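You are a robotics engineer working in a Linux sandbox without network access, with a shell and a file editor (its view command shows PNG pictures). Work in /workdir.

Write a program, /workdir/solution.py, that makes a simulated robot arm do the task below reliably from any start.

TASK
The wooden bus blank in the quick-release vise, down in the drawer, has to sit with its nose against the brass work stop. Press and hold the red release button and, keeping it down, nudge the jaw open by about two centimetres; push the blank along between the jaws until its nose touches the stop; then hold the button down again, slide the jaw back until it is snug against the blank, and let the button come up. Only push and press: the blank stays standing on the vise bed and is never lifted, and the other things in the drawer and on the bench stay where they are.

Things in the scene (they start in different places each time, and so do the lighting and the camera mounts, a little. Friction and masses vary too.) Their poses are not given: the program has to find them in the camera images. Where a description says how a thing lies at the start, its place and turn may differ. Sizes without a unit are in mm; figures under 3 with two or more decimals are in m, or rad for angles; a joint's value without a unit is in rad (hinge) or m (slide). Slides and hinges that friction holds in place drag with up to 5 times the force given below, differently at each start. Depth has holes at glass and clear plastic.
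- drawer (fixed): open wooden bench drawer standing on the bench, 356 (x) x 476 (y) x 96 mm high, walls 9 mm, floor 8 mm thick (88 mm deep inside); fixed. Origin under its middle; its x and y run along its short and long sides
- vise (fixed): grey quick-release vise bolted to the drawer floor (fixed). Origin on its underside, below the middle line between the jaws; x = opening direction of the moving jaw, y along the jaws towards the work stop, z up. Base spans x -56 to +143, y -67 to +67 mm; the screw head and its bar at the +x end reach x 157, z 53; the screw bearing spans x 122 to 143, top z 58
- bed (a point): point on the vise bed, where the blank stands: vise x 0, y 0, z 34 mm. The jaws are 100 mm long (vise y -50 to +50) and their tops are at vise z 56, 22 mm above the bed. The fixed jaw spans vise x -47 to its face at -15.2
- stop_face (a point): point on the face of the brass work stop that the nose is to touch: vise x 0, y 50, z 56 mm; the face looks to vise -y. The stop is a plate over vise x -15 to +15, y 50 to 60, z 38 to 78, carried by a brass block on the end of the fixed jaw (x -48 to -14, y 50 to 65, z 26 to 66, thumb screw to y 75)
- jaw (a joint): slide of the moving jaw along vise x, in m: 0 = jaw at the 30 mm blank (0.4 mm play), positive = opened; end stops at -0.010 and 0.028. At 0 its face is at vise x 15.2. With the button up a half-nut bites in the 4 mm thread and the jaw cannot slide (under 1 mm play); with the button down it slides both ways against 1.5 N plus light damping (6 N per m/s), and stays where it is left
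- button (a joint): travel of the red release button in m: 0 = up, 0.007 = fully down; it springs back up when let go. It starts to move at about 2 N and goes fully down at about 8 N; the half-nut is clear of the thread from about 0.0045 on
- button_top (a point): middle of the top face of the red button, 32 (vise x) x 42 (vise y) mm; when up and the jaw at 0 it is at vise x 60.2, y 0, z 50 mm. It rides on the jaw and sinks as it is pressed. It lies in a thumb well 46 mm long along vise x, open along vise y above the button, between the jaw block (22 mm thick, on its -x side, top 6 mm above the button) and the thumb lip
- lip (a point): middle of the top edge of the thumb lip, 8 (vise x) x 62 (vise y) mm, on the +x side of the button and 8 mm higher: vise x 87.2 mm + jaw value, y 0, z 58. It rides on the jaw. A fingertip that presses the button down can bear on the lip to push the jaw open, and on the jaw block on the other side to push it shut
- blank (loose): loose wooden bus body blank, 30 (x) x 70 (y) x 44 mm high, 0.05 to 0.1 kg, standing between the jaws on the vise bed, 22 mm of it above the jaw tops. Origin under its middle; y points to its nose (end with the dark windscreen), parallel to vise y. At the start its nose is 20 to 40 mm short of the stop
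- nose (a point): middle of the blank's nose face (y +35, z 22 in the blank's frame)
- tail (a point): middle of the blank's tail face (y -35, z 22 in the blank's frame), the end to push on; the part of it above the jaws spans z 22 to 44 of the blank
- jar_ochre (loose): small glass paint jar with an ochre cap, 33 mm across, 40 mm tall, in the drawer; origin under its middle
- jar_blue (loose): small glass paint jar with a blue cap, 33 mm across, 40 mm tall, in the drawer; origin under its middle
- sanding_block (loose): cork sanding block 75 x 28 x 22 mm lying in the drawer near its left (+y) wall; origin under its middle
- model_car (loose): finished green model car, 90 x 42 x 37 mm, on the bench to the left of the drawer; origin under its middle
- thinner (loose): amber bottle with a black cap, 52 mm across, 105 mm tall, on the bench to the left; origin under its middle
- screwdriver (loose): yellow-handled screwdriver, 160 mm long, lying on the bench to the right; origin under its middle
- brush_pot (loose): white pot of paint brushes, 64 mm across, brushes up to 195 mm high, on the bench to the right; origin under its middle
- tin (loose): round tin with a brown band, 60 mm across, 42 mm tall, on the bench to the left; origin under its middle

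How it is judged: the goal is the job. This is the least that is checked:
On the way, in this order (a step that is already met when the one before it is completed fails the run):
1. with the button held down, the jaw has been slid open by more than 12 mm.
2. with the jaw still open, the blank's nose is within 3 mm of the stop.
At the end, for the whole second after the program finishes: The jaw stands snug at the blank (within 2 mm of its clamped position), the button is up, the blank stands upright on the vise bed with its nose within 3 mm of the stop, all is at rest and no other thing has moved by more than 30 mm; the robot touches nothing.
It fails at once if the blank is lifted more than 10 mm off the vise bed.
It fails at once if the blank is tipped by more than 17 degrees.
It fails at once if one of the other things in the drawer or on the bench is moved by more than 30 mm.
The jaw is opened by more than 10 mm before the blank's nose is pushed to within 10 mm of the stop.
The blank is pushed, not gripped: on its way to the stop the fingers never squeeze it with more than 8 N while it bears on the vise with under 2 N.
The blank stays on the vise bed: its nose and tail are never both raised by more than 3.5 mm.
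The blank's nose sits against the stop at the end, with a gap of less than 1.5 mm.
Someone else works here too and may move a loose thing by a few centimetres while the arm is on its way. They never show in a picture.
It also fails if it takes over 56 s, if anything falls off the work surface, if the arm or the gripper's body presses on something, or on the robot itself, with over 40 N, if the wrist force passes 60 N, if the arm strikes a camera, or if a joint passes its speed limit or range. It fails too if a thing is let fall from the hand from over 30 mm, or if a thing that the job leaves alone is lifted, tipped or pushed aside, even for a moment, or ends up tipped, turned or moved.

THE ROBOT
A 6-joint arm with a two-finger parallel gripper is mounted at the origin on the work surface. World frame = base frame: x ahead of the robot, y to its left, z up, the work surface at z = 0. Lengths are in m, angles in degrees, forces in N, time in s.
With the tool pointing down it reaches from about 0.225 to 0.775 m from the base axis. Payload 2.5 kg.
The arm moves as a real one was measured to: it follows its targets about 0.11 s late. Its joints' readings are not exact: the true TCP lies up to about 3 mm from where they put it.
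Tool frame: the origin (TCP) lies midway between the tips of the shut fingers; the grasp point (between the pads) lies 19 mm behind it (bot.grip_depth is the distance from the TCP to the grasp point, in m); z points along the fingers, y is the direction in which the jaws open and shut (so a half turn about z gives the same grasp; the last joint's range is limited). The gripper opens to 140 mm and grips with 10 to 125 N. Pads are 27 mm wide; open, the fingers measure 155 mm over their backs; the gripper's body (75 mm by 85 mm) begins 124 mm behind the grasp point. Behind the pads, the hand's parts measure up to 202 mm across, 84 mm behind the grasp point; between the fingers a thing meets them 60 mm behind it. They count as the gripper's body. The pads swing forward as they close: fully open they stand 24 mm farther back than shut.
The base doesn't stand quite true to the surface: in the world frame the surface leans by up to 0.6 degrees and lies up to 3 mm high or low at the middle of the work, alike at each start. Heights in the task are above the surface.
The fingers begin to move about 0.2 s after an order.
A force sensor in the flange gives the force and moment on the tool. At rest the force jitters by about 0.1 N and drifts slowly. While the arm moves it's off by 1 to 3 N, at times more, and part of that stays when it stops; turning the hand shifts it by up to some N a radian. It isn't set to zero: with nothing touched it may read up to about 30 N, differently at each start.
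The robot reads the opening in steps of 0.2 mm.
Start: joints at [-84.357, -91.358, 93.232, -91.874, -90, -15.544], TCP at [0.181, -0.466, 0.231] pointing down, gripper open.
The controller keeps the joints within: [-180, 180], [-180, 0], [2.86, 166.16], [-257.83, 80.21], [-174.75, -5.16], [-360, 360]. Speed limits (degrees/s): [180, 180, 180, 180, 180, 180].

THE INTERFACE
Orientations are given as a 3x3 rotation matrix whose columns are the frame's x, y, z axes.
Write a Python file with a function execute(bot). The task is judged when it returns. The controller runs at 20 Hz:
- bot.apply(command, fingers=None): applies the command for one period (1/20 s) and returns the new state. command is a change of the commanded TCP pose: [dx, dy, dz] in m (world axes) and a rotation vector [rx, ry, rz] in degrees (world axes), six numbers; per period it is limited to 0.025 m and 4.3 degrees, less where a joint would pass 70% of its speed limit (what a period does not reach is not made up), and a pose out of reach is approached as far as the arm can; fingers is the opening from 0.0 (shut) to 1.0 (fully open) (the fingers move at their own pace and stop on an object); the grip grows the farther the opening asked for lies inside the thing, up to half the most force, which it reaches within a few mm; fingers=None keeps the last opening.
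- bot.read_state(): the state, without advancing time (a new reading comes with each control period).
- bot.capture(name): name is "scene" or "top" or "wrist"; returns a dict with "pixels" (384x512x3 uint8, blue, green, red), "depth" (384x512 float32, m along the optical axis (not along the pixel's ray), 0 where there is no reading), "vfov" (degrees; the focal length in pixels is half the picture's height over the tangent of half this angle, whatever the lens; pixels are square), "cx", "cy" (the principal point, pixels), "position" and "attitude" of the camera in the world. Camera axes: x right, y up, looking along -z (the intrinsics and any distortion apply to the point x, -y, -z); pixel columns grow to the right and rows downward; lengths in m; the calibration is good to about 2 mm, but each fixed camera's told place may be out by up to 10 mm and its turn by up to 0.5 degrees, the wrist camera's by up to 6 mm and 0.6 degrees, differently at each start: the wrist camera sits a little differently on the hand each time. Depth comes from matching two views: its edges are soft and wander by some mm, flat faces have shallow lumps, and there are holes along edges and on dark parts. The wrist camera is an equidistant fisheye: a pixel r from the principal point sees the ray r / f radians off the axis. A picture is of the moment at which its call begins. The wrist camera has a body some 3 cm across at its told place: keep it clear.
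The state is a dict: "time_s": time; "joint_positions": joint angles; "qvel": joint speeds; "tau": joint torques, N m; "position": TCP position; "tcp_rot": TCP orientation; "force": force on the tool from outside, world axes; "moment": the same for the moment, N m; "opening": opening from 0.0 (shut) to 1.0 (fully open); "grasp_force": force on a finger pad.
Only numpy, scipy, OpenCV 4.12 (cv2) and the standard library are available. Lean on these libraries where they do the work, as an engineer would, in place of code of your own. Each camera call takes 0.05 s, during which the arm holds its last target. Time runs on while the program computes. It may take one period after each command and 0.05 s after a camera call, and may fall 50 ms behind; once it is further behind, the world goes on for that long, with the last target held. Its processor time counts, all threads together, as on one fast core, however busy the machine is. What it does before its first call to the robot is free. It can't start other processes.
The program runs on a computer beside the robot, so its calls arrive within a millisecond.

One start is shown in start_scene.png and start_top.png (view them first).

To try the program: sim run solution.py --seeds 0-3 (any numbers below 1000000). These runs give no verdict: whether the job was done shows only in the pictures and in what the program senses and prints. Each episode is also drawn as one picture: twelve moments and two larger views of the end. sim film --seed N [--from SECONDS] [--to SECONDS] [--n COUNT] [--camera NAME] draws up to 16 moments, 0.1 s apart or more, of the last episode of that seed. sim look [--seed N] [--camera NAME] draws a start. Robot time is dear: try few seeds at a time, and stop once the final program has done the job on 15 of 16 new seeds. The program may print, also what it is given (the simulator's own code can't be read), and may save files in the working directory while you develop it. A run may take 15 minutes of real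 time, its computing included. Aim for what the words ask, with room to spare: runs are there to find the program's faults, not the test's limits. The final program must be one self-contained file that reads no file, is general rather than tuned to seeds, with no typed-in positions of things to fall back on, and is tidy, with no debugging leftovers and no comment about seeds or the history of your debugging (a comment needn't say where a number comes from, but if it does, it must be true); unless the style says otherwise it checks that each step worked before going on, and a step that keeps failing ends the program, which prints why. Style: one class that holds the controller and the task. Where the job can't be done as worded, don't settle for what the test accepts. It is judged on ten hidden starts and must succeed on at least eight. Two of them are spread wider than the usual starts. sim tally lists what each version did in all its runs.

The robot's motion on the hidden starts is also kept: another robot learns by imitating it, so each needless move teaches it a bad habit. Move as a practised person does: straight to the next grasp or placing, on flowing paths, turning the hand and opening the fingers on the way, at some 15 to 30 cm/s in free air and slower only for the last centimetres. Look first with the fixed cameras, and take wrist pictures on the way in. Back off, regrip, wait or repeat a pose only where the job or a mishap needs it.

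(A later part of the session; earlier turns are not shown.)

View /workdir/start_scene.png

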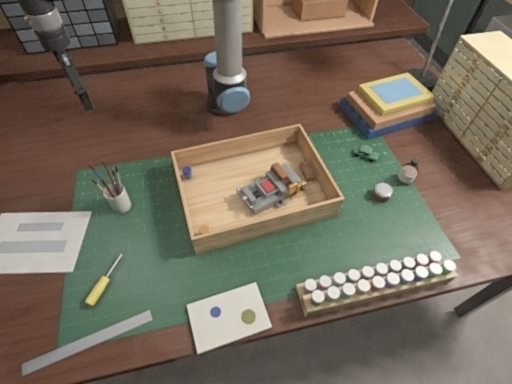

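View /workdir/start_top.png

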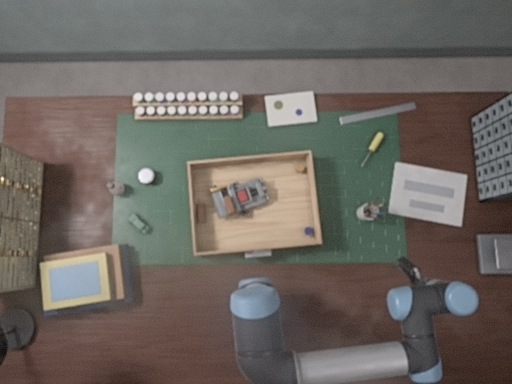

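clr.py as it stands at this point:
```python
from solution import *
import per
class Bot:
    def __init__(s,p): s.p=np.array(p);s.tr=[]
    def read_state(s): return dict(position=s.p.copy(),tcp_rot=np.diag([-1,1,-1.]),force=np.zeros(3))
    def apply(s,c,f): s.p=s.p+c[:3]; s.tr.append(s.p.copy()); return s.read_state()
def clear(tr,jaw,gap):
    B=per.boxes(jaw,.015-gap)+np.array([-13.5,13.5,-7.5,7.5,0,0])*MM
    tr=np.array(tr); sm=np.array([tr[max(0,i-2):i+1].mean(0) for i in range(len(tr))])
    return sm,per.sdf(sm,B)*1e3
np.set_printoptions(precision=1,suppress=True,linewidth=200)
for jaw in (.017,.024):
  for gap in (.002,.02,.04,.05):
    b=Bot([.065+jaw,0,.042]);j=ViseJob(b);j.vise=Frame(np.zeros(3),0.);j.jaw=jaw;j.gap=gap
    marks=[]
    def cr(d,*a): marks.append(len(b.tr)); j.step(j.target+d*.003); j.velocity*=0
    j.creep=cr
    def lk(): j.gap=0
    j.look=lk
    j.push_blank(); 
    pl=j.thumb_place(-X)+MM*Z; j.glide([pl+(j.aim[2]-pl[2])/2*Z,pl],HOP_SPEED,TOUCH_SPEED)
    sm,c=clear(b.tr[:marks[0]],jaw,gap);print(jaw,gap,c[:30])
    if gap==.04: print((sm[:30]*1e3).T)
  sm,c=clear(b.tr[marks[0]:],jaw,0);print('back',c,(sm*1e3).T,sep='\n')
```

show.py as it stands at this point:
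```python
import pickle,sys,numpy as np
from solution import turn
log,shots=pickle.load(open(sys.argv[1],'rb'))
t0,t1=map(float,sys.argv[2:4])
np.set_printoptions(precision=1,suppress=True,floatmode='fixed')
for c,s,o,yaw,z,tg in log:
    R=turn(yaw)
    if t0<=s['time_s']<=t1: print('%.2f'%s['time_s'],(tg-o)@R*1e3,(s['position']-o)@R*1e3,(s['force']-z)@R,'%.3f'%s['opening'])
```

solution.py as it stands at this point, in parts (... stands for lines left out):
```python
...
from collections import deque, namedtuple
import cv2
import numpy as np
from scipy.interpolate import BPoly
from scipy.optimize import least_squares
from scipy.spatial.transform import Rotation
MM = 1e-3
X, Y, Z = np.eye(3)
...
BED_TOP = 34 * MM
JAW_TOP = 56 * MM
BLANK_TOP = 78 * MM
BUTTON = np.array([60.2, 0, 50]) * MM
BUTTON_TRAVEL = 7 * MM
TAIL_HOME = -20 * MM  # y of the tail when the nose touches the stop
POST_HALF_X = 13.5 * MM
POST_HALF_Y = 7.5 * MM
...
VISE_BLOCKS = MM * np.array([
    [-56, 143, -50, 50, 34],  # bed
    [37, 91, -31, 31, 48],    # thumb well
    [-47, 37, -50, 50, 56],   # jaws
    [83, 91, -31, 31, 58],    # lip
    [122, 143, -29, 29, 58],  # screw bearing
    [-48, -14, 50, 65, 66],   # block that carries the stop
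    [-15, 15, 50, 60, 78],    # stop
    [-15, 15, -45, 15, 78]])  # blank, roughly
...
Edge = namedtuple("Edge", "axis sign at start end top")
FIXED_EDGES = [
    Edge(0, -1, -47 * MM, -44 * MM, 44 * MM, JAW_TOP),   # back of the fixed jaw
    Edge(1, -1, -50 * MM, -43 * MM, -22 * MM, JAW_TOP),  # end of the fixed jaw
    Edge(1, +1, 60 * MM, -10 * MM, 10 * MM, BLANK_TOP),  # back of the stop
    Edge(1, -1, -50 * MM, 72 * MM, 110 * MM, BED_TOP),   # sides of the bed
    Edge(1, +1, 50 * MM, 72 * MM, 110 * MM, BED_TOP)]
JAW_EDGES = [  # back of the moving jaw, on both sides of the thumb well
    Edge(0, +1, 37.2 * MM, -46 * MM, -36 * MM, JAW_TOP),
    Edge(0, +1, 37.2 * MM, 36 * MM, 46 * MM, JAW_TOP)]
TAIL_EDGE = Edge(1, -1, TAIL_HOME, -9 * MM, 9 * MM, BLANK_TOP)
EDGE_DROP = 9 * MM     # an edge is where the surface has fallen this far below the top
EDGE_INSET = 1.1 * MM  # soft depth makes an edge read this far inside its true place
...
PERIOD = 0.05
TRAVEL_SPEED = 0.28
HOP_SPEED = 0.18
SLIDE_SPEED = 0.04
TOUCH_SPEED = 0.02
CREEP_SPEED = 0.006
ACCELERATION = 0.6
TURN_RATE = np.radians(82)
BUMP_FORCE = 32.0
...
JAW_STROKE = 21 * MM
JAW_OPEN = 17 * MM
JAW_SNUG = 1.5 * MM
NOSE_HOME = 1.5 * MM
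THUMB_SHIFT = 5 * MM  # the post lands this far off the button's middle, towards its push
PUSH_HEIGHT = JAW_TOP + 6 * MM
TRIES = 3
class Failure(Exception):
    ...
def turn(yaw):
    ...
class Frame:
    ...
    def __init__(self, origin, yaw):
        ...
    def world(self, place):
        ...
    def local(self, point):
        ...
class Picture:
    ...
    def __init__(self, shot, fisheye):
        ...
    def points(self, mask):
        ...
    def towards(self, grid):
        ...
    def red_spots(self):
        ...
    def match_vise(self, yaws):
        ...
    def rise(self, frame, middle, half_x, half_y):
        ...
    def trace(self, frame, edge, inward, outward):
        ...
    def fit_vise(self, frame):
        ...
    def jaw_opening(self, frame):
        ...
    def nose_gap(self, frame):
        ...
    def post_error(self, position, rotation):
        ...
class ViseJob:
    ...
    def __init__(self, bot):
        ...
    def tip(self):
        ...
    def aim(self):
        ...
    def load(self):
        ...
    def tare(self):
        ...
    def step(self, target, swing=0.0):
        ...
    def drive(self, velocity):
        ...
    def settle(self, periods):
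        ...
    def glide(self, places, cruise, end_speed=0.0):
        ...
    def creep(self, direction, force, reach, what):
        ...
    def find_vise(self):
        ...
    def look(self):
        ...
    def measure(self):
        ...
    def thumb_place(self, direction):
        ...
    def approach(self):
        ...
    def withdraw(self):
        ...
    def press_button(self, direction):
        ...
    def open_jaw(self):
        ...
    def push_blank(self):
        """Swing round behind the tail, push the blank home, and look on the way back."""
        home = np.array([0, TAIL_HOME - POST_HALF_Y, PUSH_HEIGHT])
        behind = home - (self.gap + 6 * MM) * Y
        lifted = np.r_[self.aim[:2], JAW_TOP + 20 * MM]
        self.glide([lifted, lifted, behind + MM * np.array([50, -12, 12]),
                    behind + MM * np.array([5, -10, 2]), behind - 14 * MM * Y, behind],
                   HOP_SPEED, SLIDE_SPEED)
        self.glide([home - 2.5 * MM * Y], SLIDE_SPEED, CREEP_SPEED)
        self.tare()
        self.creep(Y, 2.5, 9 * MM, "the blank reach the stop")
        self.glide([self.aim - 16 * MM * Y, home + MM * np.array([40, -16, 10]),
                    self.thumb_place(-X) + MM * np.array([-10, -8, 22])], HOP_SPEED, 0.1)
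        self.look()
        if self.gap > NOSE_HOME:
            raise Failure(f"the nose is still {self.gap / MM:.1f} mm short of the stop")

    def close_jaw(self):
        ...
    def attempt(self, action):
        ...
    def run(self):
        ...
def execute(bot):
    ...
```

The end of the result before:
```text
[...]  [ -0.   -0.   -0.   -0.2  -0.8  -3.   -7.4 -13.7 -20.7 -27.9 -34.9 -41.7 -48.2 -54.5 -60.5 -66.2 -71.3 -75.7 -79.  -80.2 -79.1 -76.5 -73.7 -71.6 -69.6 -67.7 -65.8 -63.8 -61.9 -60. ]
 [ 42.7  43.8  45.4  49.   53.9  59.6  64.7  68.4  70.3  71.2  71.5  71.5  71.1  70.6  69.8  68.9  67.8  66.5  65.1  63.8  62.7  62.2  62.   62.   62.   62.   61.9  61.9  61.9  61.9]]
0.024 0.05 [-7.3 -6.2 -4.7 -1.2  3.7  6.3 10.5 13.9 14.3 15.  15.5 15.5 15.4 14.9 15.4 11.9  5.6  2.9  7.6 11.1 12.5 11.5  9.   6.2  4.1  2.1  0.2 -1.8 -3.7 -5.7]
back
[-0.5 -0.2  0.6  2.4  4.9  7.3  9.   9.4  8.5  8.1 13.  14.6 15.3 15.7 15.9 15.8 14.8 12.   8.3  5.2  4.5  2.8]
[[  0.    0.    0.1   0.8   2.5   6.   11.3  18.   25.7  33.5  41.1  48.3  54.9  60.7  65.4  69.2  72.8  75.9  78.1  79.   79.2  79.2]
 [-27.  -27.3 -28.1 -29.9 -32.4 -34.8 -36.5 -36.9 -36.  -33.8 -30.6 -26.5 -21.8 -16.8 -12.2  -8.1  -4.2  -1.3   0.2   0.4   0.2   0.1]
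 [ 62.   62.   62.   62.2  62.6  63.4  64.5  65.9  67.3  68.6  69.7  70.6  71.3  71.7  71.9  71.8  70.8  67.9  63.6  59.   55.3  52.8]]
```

```bash
cd /workdir; python3 - <<'E'
s=open('solution.py').read()
s=s.replace("""behind + MM * np.array([50, -12, 12]),
                    behind + MM * np.array([5, -10, 2]), behind - 14 * MM * Y, behind],""","""behind + MM * np.array([65, -12, 12]),
                    behind + MM * np.array([20, -18, 2]), behind - 14 * MM * Y, behind],""")
open('solution.py','w').write(s)
E
python3 clr.py | grep '^0.0'; cat solution.py rec.py > dev.py; sim run dev.py --seeds 2-3 | tee out.txt
```

```text
0.017 0.002 [-7.3 -6.3 -4.8 -1.4  3.3  5.6 10.1 15.3 15.3 15.4 15.  14.2 13.2 12.  10.6  9.3  9.6 11.3  7.9  6.6  6.2  4.1  2.2  1. ]
0.017 0.02 [-7.3 -6.2 -4.7 -1.3  3.6  5.7  9.9 14.8 15.6 15.4 15.4 14.9 14.1 13.1 12.  10.9 10.5 10.9 12.3  8.2  6.6  6.2  4.1  2.2  0.4 -1.5 -3.4 -5.3 -7.2 -9.1]
0.017 0.04 [-7.3 -6.2 -4.6 -0.9  4.1  5.9 10.1 14.5 15.8 15.5 15.5 15.3 14.8 14.4 15.7 10.3  9.9 13.2 14.8 14.3 12.   9.   6.3  4.1  2.1  0.2 -1.7 -3.7 -5.6 -7.5]
0.017 0.05 [-7.3 -6.2 -4.6 -1.   3.9  5.8  9.6 13.8 15.9 15.6 15.5 15.5 15.2 15.3 18.1 14.6  9.1  9.1 12.7 14.5 14.2 11.9  8.9  6.2  4.1  2.1  0.2 -1.8 -3.7 -5.7]
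0.024 0.002 [-7.3 -6.2 -4.6 -1.   4.   6.3 11.5 14.7 15.1 15.4 15.  14.3 13.2 12.1 10.7 10.1 14.1 11.7  8.1  6.6  6.2  4.1  2.1  0.9]
0.024 0.02 [-7.3 -6.2 -4.6 -0.9  4.1  6.3 11.1 14.9 15.1 15.5 15.4 14.9 14.1 13.2 12.  11.  11.  14.9 12.7  8.4  6.6  6.3  4.1  2.2  0.4 -1.5 -3.4 -5.3 -7.2 -9.1]
0.024 0.04 [-7.3 -6.2 -4.7 -1.2  3.6  5.8  9.8 14.4 15.2 15.3 15.5 15.4 15.1 14.5 14.8 15.1 10.4 10.7 13.7 14.9 14.2 11.8  8.9  6.2  4.1  2.1  0.2 -1.7 -3.7 -5.6]
0.024 0.05 [-7.2 -6.1 -4.5 -0.8  4.3  6.3 10.5 14.9 15.2 15.3 15.5 15.5 15.1 15.4 18.2 16.2 10.2  9.1 12.6 14.5 14.2 12.   9.   6.3  4.1  2.1  0.2 -1.8 -3.7 -5.7]
seed 2: ran (12.85 s)
  peaks (forces smoothed over 0.04 s; joint_speed as a share of its limit): {'wrist_N': 28.25, 'joint_speed': 0.23}
  printed:
     look t=2.90 d [ 5.4 -1.7 -3.1] 0.04 jaw 2.1 gap 25.7 sunk 0.3 cam [-0.5 -4.9 -0. ]
     creep 0.55 s the button reach its bottom tip [67.3  0.2 43.8] load [ 3.6 -3.6 15.5] thr 9.0
     look t=5.30 d [-0.1 -0.3 -0.2] -0.11 jaw 17.1 gap 25.6 sunk 7.0 cam [-0.5 -4.9 -0.8]
     creep 0.70 s the blank reach the stop tip [  0.  -26.8  62. ] load [ 1.1 -4.3  1.8] thr 2.5
     look t=8.55 d [-0.5 -0.1  0.4] 0.20 jaw 17.9 gap -0.4 sunk -0.2 cam [-0.5 -4.9 -0.8]
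     creep 0.40 s the button reach its bottom tip [73.   0.2 42.7] load [ 4.7 -5.7 16.3] thr 9.0
     creep 0.40 s the jaw reach the blank tip [55.1  0.3 42.9] load [11.1 -8.6 24.3] thr 9.5
     look t=11.50 d [ 1.   0.3 -0.1] -0.05 jaw -0.5 gap -1.0 sunk 0.2 cam [-0.5 -4.9 -0.6]
    Done: jaw at -0.5 mm, nose -1.0 mm from the stop.
    /workdir/data/r_2790613.pkl holds [(2.9, 0.05), (5.3, 0.05), (8.55, 0.05)] start 0.15
seed 3: ran (12.9 s)
  peaks (forces smoothed over 0.04 s; joint_speed as a share of its limit): {'wrist_N': 23.42, 'joint_speed': 0.29}
  printed:
     look t=2.25 d [-2.1 -3.1  6.6] -2.04 jaw 1.6 gap 35.9 sunk 0.0 cam [1.5 0.3 0. ]
     creep 0.75 s the button reach its bottom tip [66.9  0.2 39.7] load [ 0.2 -6.6 17.8] thr 9.0
     look t=4.95 d [ 0.2  0.9 -0.3] 0.08 jaw 18.1 gap 36.1 sunk 6.8 cam [1.5 0.3 3.3]
     creep 0.80 s the blank reach the stop tip [  0.  -26.1  61.9] load [ 0.2 -4.5  3.7] thr 2.5
     look t=8.60 d [-0.9 -0.2  0.2] 0.12 jaw 19.5 gap -0.4 sunk -0.6 cam [1.5 0.3 3.3]
     creep 0.30 s the button reach its bottom tip [74.7  0.1 43.2] load [-0.1 -5.4 13.1] thr 9.0
     creep 0.50 s the jaw reach the blank tip [55.   0.4 43. ] load [ 6.  -9.7 20.5] thr 4.9
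     look t=11.55 d [ 0.  -0.4  0.3] -0.02 jaw 0.1 gap -0.6 sunk 0.0 cam [1.5 0.3 3.1]
    Done: jaw at 0.1 mm, nose -0.6 mm from the stop.
    /workdir/data/r_2916253.pkl holds [(2.25, 0.05), (4.95, 0.05), (8.6, 0.05)] start 0.15
seed 2 drawn, picture: /workdir/pics/film_28_2.png
seed 3 drawn, picture: /workdir/pics/film_28_3.png
2 run
```

View /workdir/pics/film_28_2.png

```bash
cd /workdir; python3 show.py data/r_2790613.pkl 2.7 13; python3 - <<'E'
from solution import *
import pickle
np.set_printoptions(precision=1,suppress=True,linewidth=200)
ims=[]
for f in ('2790613','2916253'):
    log,shots=pickle.load(open(f'data/r_{f}.pkl','rb'))
    ims.append(np.hstack([cv2.resize(s[2]['pixels'][40:290,130:380],None,fx=1.8,fy=1.8,interpolation=cv2.INTER_CUBIC) for s in shots[2:]]))
cv2.imwrite('m.png',np.vstack(ims))
E
```

View /workdir/m.png

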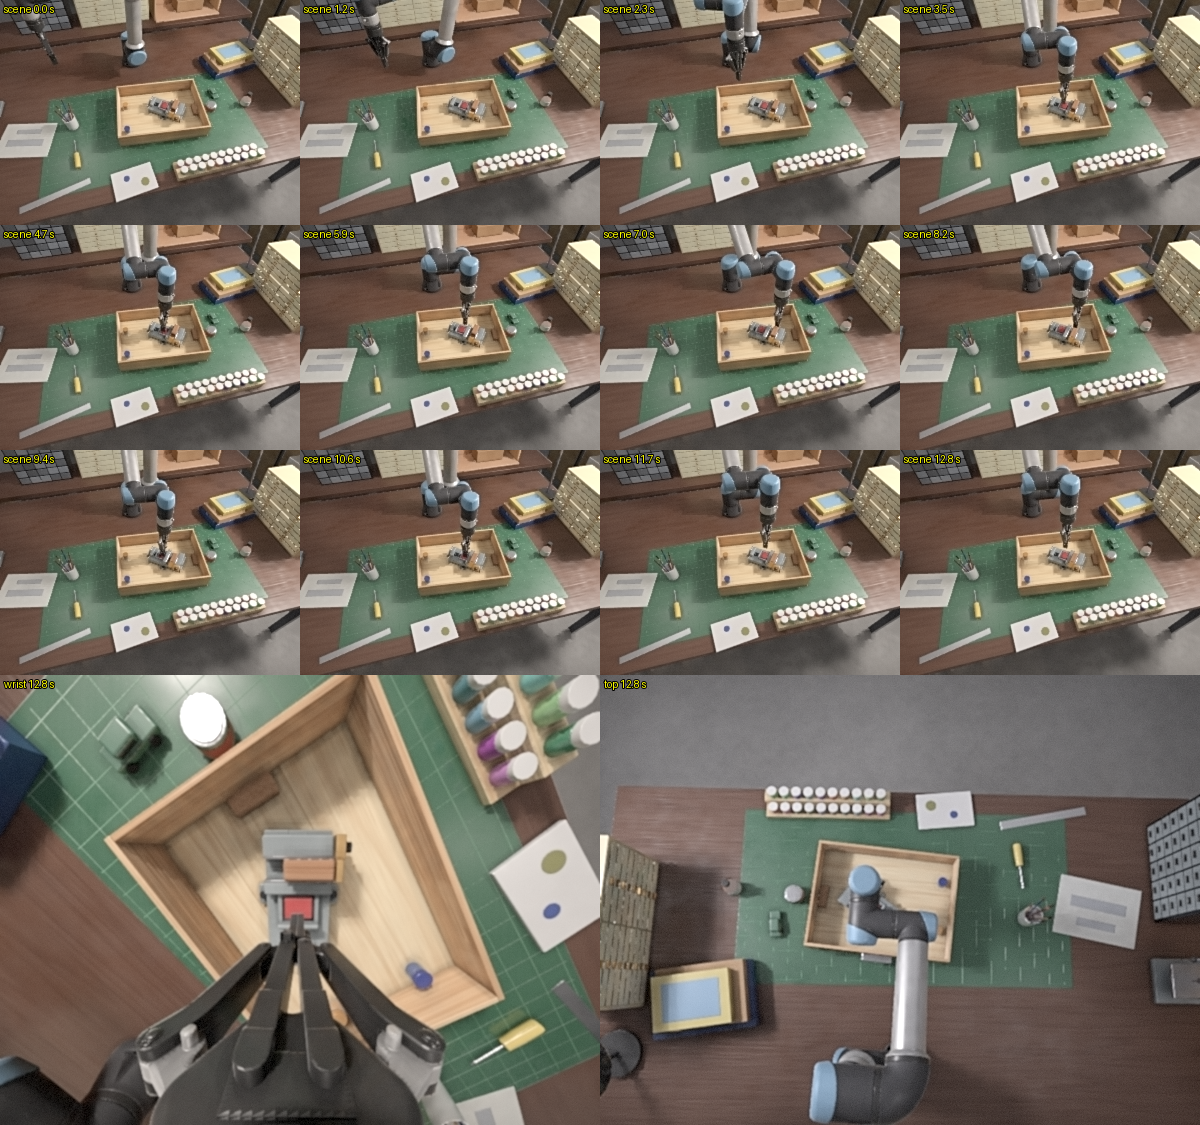

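```text
2.70 [ 84.3   2.0 170.0] [109.3   5.2 184.3] [ 4.6 -3.7  1.0] 0.000
2.75 [ 75.3   1.1 161.3] [ 97.3   3.9 177.8] [ 2.5 -4.6  0.1] 0.000
2.80 [ 69.2   0.4 152.1] [ 86.5   2.7 170.2] [ 3.6 -4.5 -0.5] 0.000
2.85 [ 66.1   0.1 143.1] [ 77.9   1.7 161.7] [ 3.1 -4.8 -0.1] 0.000
2.90 [ 65.2   0.0 135.0] [ 71.7   0.9 152.9] [ 2.7 -4.9 -0.6] 0.000
3.00 [ 59.4   1.6 129.7] [ 61.1   1.5 141.5] [1.3 1.0 0.8] 0.000
3.05 [ 59.8   1.3 121.2] [ 60.0   1.7 136.4] [1.7 1.1 1.9] 0.000
3.10 [ 61.0   1.0 112.6] [ 59.7   1.7 129.5] [0.6 1.0 0.6] 0.000
3.15 [ 62.5   0.8 104.2] [ 60.2   1.5 121.7] [0.6 1.8 1.3] 0.000
3.20 [64.0  0.5 95.7] [ 61.1   1.2 113.3] [1.6 0.6 0.7] 0.000
3.25 [65.3  0.3 87.2] [ 62.4   0.9 104.9] [1.7 1.0 0.6] 0.000
3.30 [66.3  0.2 78.9] [63.7  0.7 96.5] [1.8 1.3 0.9] 0.000
3.35 [66.8  0.1 71.8] [64.9  0.5 88.1] [1.4 2.0 0.6] 0.000
3.40 [67.1  0.0 66.0] [65.9  0.3 80.2] [ 1.2  0.9 -0.2] 0.000
3.45 [67.3  0.0 61.7] [66.6  0.1 73.2] [ 1.3  0.1 -0.4] 0.000
3.50 [67.3  0.0 58.6] [67.0 -0.0 67.4] [2.0 1.2 0.0] 0.000
3.55 [67.3 -0.0 57.0] [67.2 -0.1 62.9] [ 1.2  1.0 -0.0] 0.000
3.60 [67.3 -0.0 56.0] [67.3 -0.1 59.8] [-0.0  0.4  0.8] 0.000
3.65 [67.3 -0.0 55.0] [67.4 -0.1 57.7] [0.2 0.1 0.2] 0.000
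3.70 [67.3 -0.0 54.0] [67.3 -0.0 56.3] [ 0.2 -0.0  0.7] 0.000
3.75 [67.3 -0.0 53.0] [67.3 -0.0 55.2] [ 0.3 -0.6  1.1] 0.000
3.80 [67.3 -0.0 52.0] [67.3 -0.0 54.1] [-0.2 -0.2  1.5] 0.000
3.85 [67.3 -0.0 51.0] [67.3 -0.0 53.1] [-0.3 -0.4  1.5] 0.000
3.90 [67.3 -0.0 50.0] [67.3  0.0 52.1] [-0.0 -0.1  1.1] 0.000
3.95 [67.3 -0.0 49.0] [67.3  0.0 51.1] [-0.1 -0.3  2.3] 0.000
4.00 [67.3 -0.0 48.0] [67.3  0.0 50.2] [ 0.1 -0.4  2.7] 0.000
4.05 [67.3 -0.0 47.0] [67.3  0.0 49.2] [0.6 0.5 2.6] 0.000
4.10 [67.3 -0.0 46.0] [67.3  0.1 48.3] [ 1.6 -0.9  6.5] 0.000
4.15 [67.3 -0.0 45.7] [67.3  0.1 47.4] [ 1.9 -1.7  6.7] 0.000
4.20 [67.3 -0.0 45.4] [67.3  0.1 46.6] [ 2.0 -2.2  7.3] 0.000
4.25 [67.3 -0.0 45.1] [67.3  0.1 46.2] [ 1.7 -2.0  7.2] 0.000
4.30 [67.3 -0.0 44.8] [67.3  0.1 45.8] [ 1.8 -1.5  7.5] 0.000
4.35 [67.3 -0.0 44.5] [67.3  0.1 45.5] [ 1.5 -1.8  7.6] 0.000
4.40 [67.3 -0.0 44.2] [67.3  0.1 45.2] [ 1.1 -1.6  7.7] 0.000
4.45 [67.3 -0.0 43.9] [67.3  0.1 44.9] [ 1.0 -1.8  8.2] 0.000
4.50 [67.3 -0.0 43.6] [67.3  0.1 44.6] [ 0.7 -2.3  8.3] 0.000
4.55 [67.3 -0.0 43.3] [67.3  0.1 44.3] [ 1.2 -1.9  8.5] 0.000
4.60 [67.3 -0.0 43.0] [67.3  0.1 44.0] [ 1.6 -2.2  9.6] 0.000
4.65 [67.3 -0.0 42.7] [67.3  0.2 43.8] [ 3.6 -3.6 15.5] 0.000
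4.70 [68.3 -0.0 41.9] [67.3  0.2 42.9] [ 4.6 -5.1 19.4] 0.000
4.75 [70.2 -0.0 41.9] [67.5  0.2 42.9] [ 0.4 -5.1 17.6] 0.000
4.80 [72.1  0.0 41.9] [67.9  0.2 42.9] [-8.3 -2.9 11.6] 0.000
4.85 [74.0 -0.0 41.9] [69.0  0.2 42.9] [-8.0 -2.7 11.3] 0.000
4.90 [76.0 -0.0 41.9] [70.7  0.2 42.8] [-7.1 -3.2 11.1] 0.000
4.95 [77.9  0.0 41.9] [72.6  0.1 42.8] [-7.1 -3.6 10.9] 0.000
5.00 [79.8  0.0 41.9] [74.5  0.1 42.8] [-7.4 -3.8 10.1] 0.000
5.05 [81.7 -0.0 41.9] [76.4  0.1 42.8] [-6.9 -3.9 10.8] 0.000
5.10 [83.7 -0.0 41.9] [78.3  0.1 42.8] [-7.0 -2.9 10.2] 0.000
5.15 [85.5  0.0 41.9] [80.2  0.1 42.8] [-6.5 -3.4 10.9] 0.000
5.20 [86.2  0.0 41.9] [82.1  0.1 42.8] [-6.6 -3.9 10.7] 0.000
5.25 [86.2  0.0 41.9] [83.5  0.2 42.8] [-6.1 -3.7 11.8] 0.000
5.30 [86.2  0.0 41.9] [84.3  0.2 42.8] [-6.5 -4.0 11.4] 0.000
5.40 [86.3  0.5 42.8] [85.0  0.7 43.0] [-6.6 -3.8 11.2] 0.000
5.45 [86.3  0.5 45.1] [85.1  0.6 43.2] [-6.8 -2.3  6.9] 0.000
5.50 [86.3  0.4 48.8] [85.2  0.5 44.2] [-6.2 -2.0  6.2] 0.000
5.55 [86.2  0.0 54.0] [85.4  0.5 46.4] [-5.3 -0.8  5.0] 0.000
5.60 [85.6 -1.6 60.5] [85.9  0.2 49.7] [-1.4  0.9  0.5] -0.000
5.65 [83.5 -6.5 66.6] [86.0 -0.7 54.4] [ 0.2  0.8 -0.9] -0.000
5.70 [ 79.9 -13.9  69.9] [85.0 -3.0 60.0] [0.5 2.0 1.2] -0.000
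5.75 [ 75.4 -21.6  71.2] [82.7 -7.5 64.9] [1.2 1.3 0.9] -0.000
5.80 [ 70.5 -29.1  71.6] [ 79.3 -13.8  68.4] [0.7 0.7 1.1] -0.000
5.85 [ 65.1 -36.3  71.5] [ 75.2 -20.8  70.3] [0.9 0.4 0.9] -0.000
5.90 [ 59.3 -43.1  71.0] [ 70.4 -28.1  71.1] [ 0.4 -0.5  0.9] -0.000
5.95 [ 53.0 -49.5  70.3] [ 65.1 -35.2  71.2] [ 0.3 -0.1 -0.1] -0.000
6.00 [ 46.2 -55.3  69.3] [ 59.4 -42.0  70.9] [ 0.3 -0.1  0.3] -0.000
6.05 [ 38.9 -60.4  68.2] [ 53.2 -48.4  70.2] [ 0.9 -1.3  1.3] -0.000
6.10 [ 31.1 -64.7  66.9] [ 46.4 -54.1  69.3] [ 0.3 -0.6  0.1] -0.000
6.15 [ 22.8 -67.7  65.5] [ 39.2 -59.2  68.3] [-0.3 -0.8  0.3] -0.000
6.20 [ 14.4 -69.1  64.1] [ 31.5 -63.3  67.1] [-0.4  0.0  0.2] -0.000
6.25 [  7.4 -68.2  63.0] [ 23.4 -66.2  65.8] [ 0.5 -0.3  0.2] -0.000
6.30 [  2.5 -65.4  62.3] [ 15.7 -67.5  64.6] [-0.5  0.3 -0.1] -0.000
6.35 [  0.4 -61.8  62.0] [  9.2 -66.9  63.5] [-1.2 -1.6  0.2] -0.000
6.40 [  0.0 -59.1  62.0] [  4.6 -64.8  62.7] [-0.6 -0.7  0.3] -0.000
6.45 [ -0.2 -57.2  62.0] [  2.0 -62.2  62.3] [-0.3 -0.4  0.6] -0.000
6.50 [ -0.3 -55.4  62.0] [  0.8 -59.8  62.0] [ 0.7 -0.2 -0.3] -0.000
6.55 [ -0.4 -53.5  62.0] [  0.1 -57.6  62.0] [-0.1  0.2  0.3] -0.000
6.60 [ -0.5 -51.6  61.9] [ -0.2 -55.6  62.0] [ 0.8 -0.5  0.0] -0.000
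6.65 [ -0.5 -49.7  61.9] [ -0.3 -53.7  61.9] [-0.0 -0.8  0.2] -0.000
6.70 [ -0.5 -47.8  61.9] [ -0.4 -51.8  61.9] [-0.2  0.2 -0.2] -0.000
6.75 [ -0.5 -46.0  61.9] [ -0.5 -49.9  61.9] [-0.8  0.2  0.1] -0.000
6.80 [ -0.5 -44.1  61.9] [ -0.5 -48.1  61.9] [-0.6  0.5 -0.2] -0.000
6.85 [ -0.5 -42.2  61.9] [ -0.5 -46.2  61.9] [-0.2  0.2  0.7] -0.000
6.90 [ -0.4 -40.3  62.0] [ -0.5 -44.3  61.9] [-0.1 -0.5  0.2] -0.000
6.95 [ -0.4 -38.4  62.0] [ -0.5 -42.4  61.9] [-0.3 -0.6  0.2] -0.000
7.00 [ -0.3 -36.6  62.0] [ -0.4 -40.5  61.9] [ 0.0 -0.2  0.5] -0.000
7.05 [ -0.2 -34.7  62.0] [ -0.4 -38.7  61.9] [ 0.3 -0.4  0.4] -0.000
7.10 [ -0.1 -32.8  62.0] [ -0.3 -36.8  62.0] [ 0.5 -0.7  0.3] -0.000
7.15 [ -0.0 -30.9  62.0] [ -0.2 -34.9  62.0] [-0.6 -0.5  0.8] -0.000
7.20 [ -0.0 -30.0  62.0] [ -0.1 -33.0  62.0] [ 0.4 -0.8  0.5] -0.000
7.25 [  0.0 -29.7  62.0] [ -0.1 -31.5  62.0] [ 0.5 -0.3 -0.3] -0.000
7.30 [  0.0 -29.4  62.0] [ -0.0 -30.5  62.0] [ 0.0  0.2 -0.1] -0.000
7.35 [  0.0 -29.1  62.0] [  0.0 -29.9  62.0] [-0.3 -0.5 -0.3] -0.000
7.40 [  0.0 -28.8  62.0] [  0.0 -29.5  62.0] [-0.3 -0.4 -0.2] -0.000
7.45 [  0.0 -28.5  62.0] [  0.0 -29.2  62.0] [-0.3 -0.2 -0.5] -0.000
7.50 [  0.0 -28.2  62.0] [  0.0 -28.9  62.0] [-0.2 -0.3 -0.3] -0.000
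7.55 [  0.0 -27.9  62.0] [  0.0 -28.6  62.0] [-0.0 -0.2 -0.2] -0.000
7.60 [  0.0 -27.6  62.0] [  0.0 -28.3  62.0] [-0.2 -0.3 -0.1] -0.000
7.65 [  0.0 -27.3  62.0] [  0.0 -28.0  62.0] [ 0.3 -0.2 -0.5] -0.000
7.70 [  0.0 -27.0  62.0] [  0.0 -27.7  62.0] [-0.4 -0.1 -0.8] -0.000
7.75 [  0.0 -26.7  62.0] [  0.0 -27.4  62.0] [-0.0 -0.1 -0.9] -0.000
7.80 [  0.0 -26.4  62.0] [  0.0 -27.1  62.0] [-0.1 -0.2 -0.7] -0.000
7.85 [  0.0 -26.1  62.0] [  0.0 -26.9  62.0] [ 0.2 -2.3  0.8] -0.000
7.90 [  0.0 -25.8  62.0] [  0.0 -26.8  62.0] [ 1.1 -4.3  1.8] -0.000
7.95 [  0.0 -26.7  62.0] [  0.0 -26.7  62.0] [ 1.2 -5.2  3.5] -0.000
8.00 [  0.6 -28.9  62.1] [ -0.0 -26.9  62.0] [ 0.0 -2.0  1.3] -0.000
8.05 [  2.5 -31.9  62.6] [  0.3 -27.5  62.1] [-1.0  1.0 -0.1] -0.000
8.10 [  6.4 -34.7  63.5] [  1.3 -29.4  62.2] [-0.9  1.3  0.7] -0.000
8.15 [ 12.2 -36.4  64.8] [  3.5 -31.7  62.7] [-1.0  1.1 -0.3] -0.000
8.20 [ 19.5 -36.6  66.4] [  7.3 -34.0  63.6] [-1.7  0.4 -0.4] -0.000
8.25 [ 27.7 -35.2  67.9] [ 12.8 -35.5  64.8] [-1.5 -0.6 -0.1] -0.000
8.30 [ 35.5 -32.3  69.3] [ 19.6 -35.6  66.3] [-1.5 -0.9 -0.4] -0.000
8.35 [ 42.8 -28.3  70.4] [ 27.0 -34.2  67.8] [-0.7 -0.5  0.3] -0.000
8.40 [ 49.5 -23.2  71.2] [ 34.5 -31.6  69.1] [-0.7  0.1 -0.2] -0.000
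8.45 [ 55.1 -17.6  71.7] [ 41.6 -27.8  70.2] [-0.1  1.1 -0.3] -0.000
8.50 [ 59.3 -12.4  71.9] [ 48.1 -23.0  71.0] [ 0.7  1.0 -0.5] -0.000
8.55 [62.3 -8.0 72.0] [ 53.6 -18.0  71.6] [ 0.3  0.7 -0.7] -0.000
8.65 [65.8 -4.0 71.2] [ 61.0 -10.1  71.5] [-0.1  1.1  0.2] -0.000
8.70 [69.6 -0.0 68.4] [63.2 -7.3 71.4] [-0.5  0.1  0.1] -0.000
8.75 [71.9  1.0 63.2] [66.0 -3.9 70.3] [-0.4  1.6  0.1] -0.000
8.80 [72.7  0.6 58.6] [68.8 -1.2 67.4] [0.3 2.4 1.3] 0.000
8.85 [73.0  0.2 54.9] [70.8  0.0 63.4] [0.1 0.7 0.6] -0.000
8.90 [73.0  0.0 52.4] [72.1  0.3 59.3] [-0.5  1.2 -0.7] -0.000
8.95 [73.1  0.0 51.0] [72.7  0.1 55.8] [-0.3  0.3 -1.3] -0.000
9.00 [73.1  0.0 50.0] [73.0 -0.0 53.3] [ 0.0 -0.7 -0.2] -0.000
9.05 [73.1  0.0 49.0] [73.0  0.0 51.6] [ 0.1 -0.3 -0.0] -0.000
9.10 [73.1  0.0 48.0] [73.1 -0.0 50.3] [-0.4 -0.8  0.2] -0.000
9.15 [73.1  0.0 47.0] [73.1  0.0 49.2] [ 1.0 -0.5  1.5] 0.000
9.20 [73.1  0.0 46.0] [73.1  0.0 48.2] [ 0.9 -1.3  1.5] 0.000
9.25 [73.1  0.0 45.0] [73.1  0.0 47.2] [ 0.6 -0.9  1.5] 0.000
9.30 [73.1  0.0 44.0] [73.1  0.0 46.2] [ 1.0 -1.1  1.9] 0.000
9.35 [73.1  0.0 43.7] [73.0  0.1 45.3] [ 1.2 -2.5  6.5] 0.000
9.40 [73.1  0.0 43.4] [73.0  0.1 44.6] [ 1.6 -2.9  6.7] 0.000
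9.45 [73.1  0.0 43.1] [73.0  0.1 44.2] [ 2.0 -3.0  6.7] 0.000
9.50 [73.1  0.0 42.8] [73.0  0.1 43.8] [ 1.9 -2.8  7.0] 0.000
9.55 [73.1  0.0 42.5] [73.0  0.1 43.5] [ 2.3 -3.2  7.3] 0.000
9.60 [73.1  0.0 42.2] [73.0  0.1 43.2] [ 2.4 -3.0  7.3] 0.000
9.65 [73.1  0.0 41.9] [73.0  0.1 42.9] [ 3.2 -3.6 10.8] 0.000
9.70 [73.1  0.0 41.6] [73.0  0.2 42.7] [ 4.7 -5.7 16.3] 0.000
9.75 [72.1 -0.0 41.9] [73.0  0.2 42.9] [ 6.5 -7.1 21.1] 0.000
9.80 [70.4  0.0 41.9] [72.7  0.2 42.9] [ 7.7 -7.9 22.5] 0.000
9.85 [68.5  0.0 41.9] [71.8  0.2 42.9] [ 7.5 -8.1 22.1] 0.000
9.90 [66.7  0.0 41.9] [70.3  0.2 42.9] [ 7.4 -8.0 21.4] 0.000
9.95 [64.9  0.0 41.9] [68.6  0.2 42.9] [ 7.0 -8.3 21.5] 0.000
10.00 [63.0 -0.0 41.9] [66.9  0.2 42.9] [ 7.3 -8.3 22.3] 0.000
10.05 [61.2  0.0 41.9] [65.0  0.2 42.9] [ 6.9 -8.1 22.5] 0.000
10.10 [59.4  0.0 41.9] [63.2  0.2 42.9] [ 6.9 -7.8 21.2] 0.000
10.15 [57.6  0.0 41.9] [61.4  0.2 42.9] [ 7.4 -8.0 21.4] 0.000
10.20 [56.7  0.0 41.9] [59.6  0.2 42.9] [ 6.9 -8.0 21.9] 0.000
10.25 [56.4  0.0 41.9] [58.1  0.2 42.9] [ 7.2 -7.6 21.4] 0.000
10.30 [56.1  0.0 41.9] [57.1  0.2 42.9] [ 6.5 -7.5 21.5] 0.000
10.35 [55.8 -0.0 41.9] [56.5  0.3 42.9] [ 6.8 -7.9 21.6] 0.000
10.40 [55.5 -0.0 41.9] [56.1  0.3 42.9] [ 7.1 -7.9 21.8] 0.000
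10.45 [55.2 -0.0 41.9] [55.8  0.3 42.9] [ 7.0 -7.7 21.7] 0.000
10.50 [54.9 -0.0 41.9] [55.5  0.3 42.9] [ 7.3 -7.9 21.7] 0.000
10.55 [54.6 -0.0 41.9] [55.2  0.3 42.9] [ 8.5 -8.1 22.5] 0.000
10.60 [54.3 -0.0 41.9] [55.1  0.3 42.9] [11.1 -8.6 24.3] 0.000
10.65 [54.3 -0.0 42.9] [55.1  0.3 43.0] [12.2 -8.4 24.4] 0.000
10.70 [54.3 -0.0 45.3] [55.0  0.2 43.2] [ 8.8 -5.4 13.9] 0.000
10.75 [54.3 -0.0 49.1] [55.0  0.0 44.0] [ 6.3 -1.8  5.0] 0.000
10.80 [54.3 -0.0 54.4] [55.0  0.0 46.1] [ 5.5 -1.7  5.2] 0.000
10.85 [54.3 -0.0 61.0] [54.7 -0.0 49.8] [ 1.8 -0.2  0.1] 0.000
10.90 [54.3 -0.0 69.1] [54.5 -0.1 54.8] [-0.2  0.2 -0.4] 0.000
10.95 [54.3 -0.0 77.9] [54.4 -0.1 61.2] [-0.1 -0.0 -1.1] 0.000
11.00 [54.4 -0.0 86.6] [54.4 -0.0 68.8] [-0.0 -0.4 -1.0] 0.000
11.05 [54.5 -0.0 95.3] [54.4  0.0 77.2] [-1.0 -0.9  0.1] 0.000
11.10 [ 54.7  -0.0 103.1] [54.4  0.1 85.7] [ 0.1 -1.2 -0.0] 0.000
11.15 [ 55.1  -0.0 109.5] [54.5  0.2 94.1] [-0.7 -1.0 -0.5] 0.000
11.20 [ 55.8  -0.0 114.4] [ 54.7   0.2 101.7] [-0.5 -0.9  0.9] 0.000
11.25 [ 57.5  -0.0 117.5] [ 55.1   0.2 108.0] [-0.1 -1.4  0.3] 0.000
11.30 [ 59.5  -0.0 118.0] [ 56.0   0.3 112.9] [-0.5 -0.6  1.2] 0.000
11.35 [ 60.2  -0.0 118.0] [ 57.4   0.3 115.9] [ 0.2 -0.5  0.3] 0.000
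11.40 [ 60.2  -0.0 118.0] [ 58.8   0.2 117.2] [ 0.2 -0.6  0.3] 0.000
11.45 [ 60.2  -0.0 118.0] [ 59.6   0.1 117.7] [ 0.7 -0.7 -0.2] 0.000
11.50 [ 60.2  -0.0 118.0] [ 60.0   0.1 117.9] [ 0.7 -0.4 -0.2] 0.000
```

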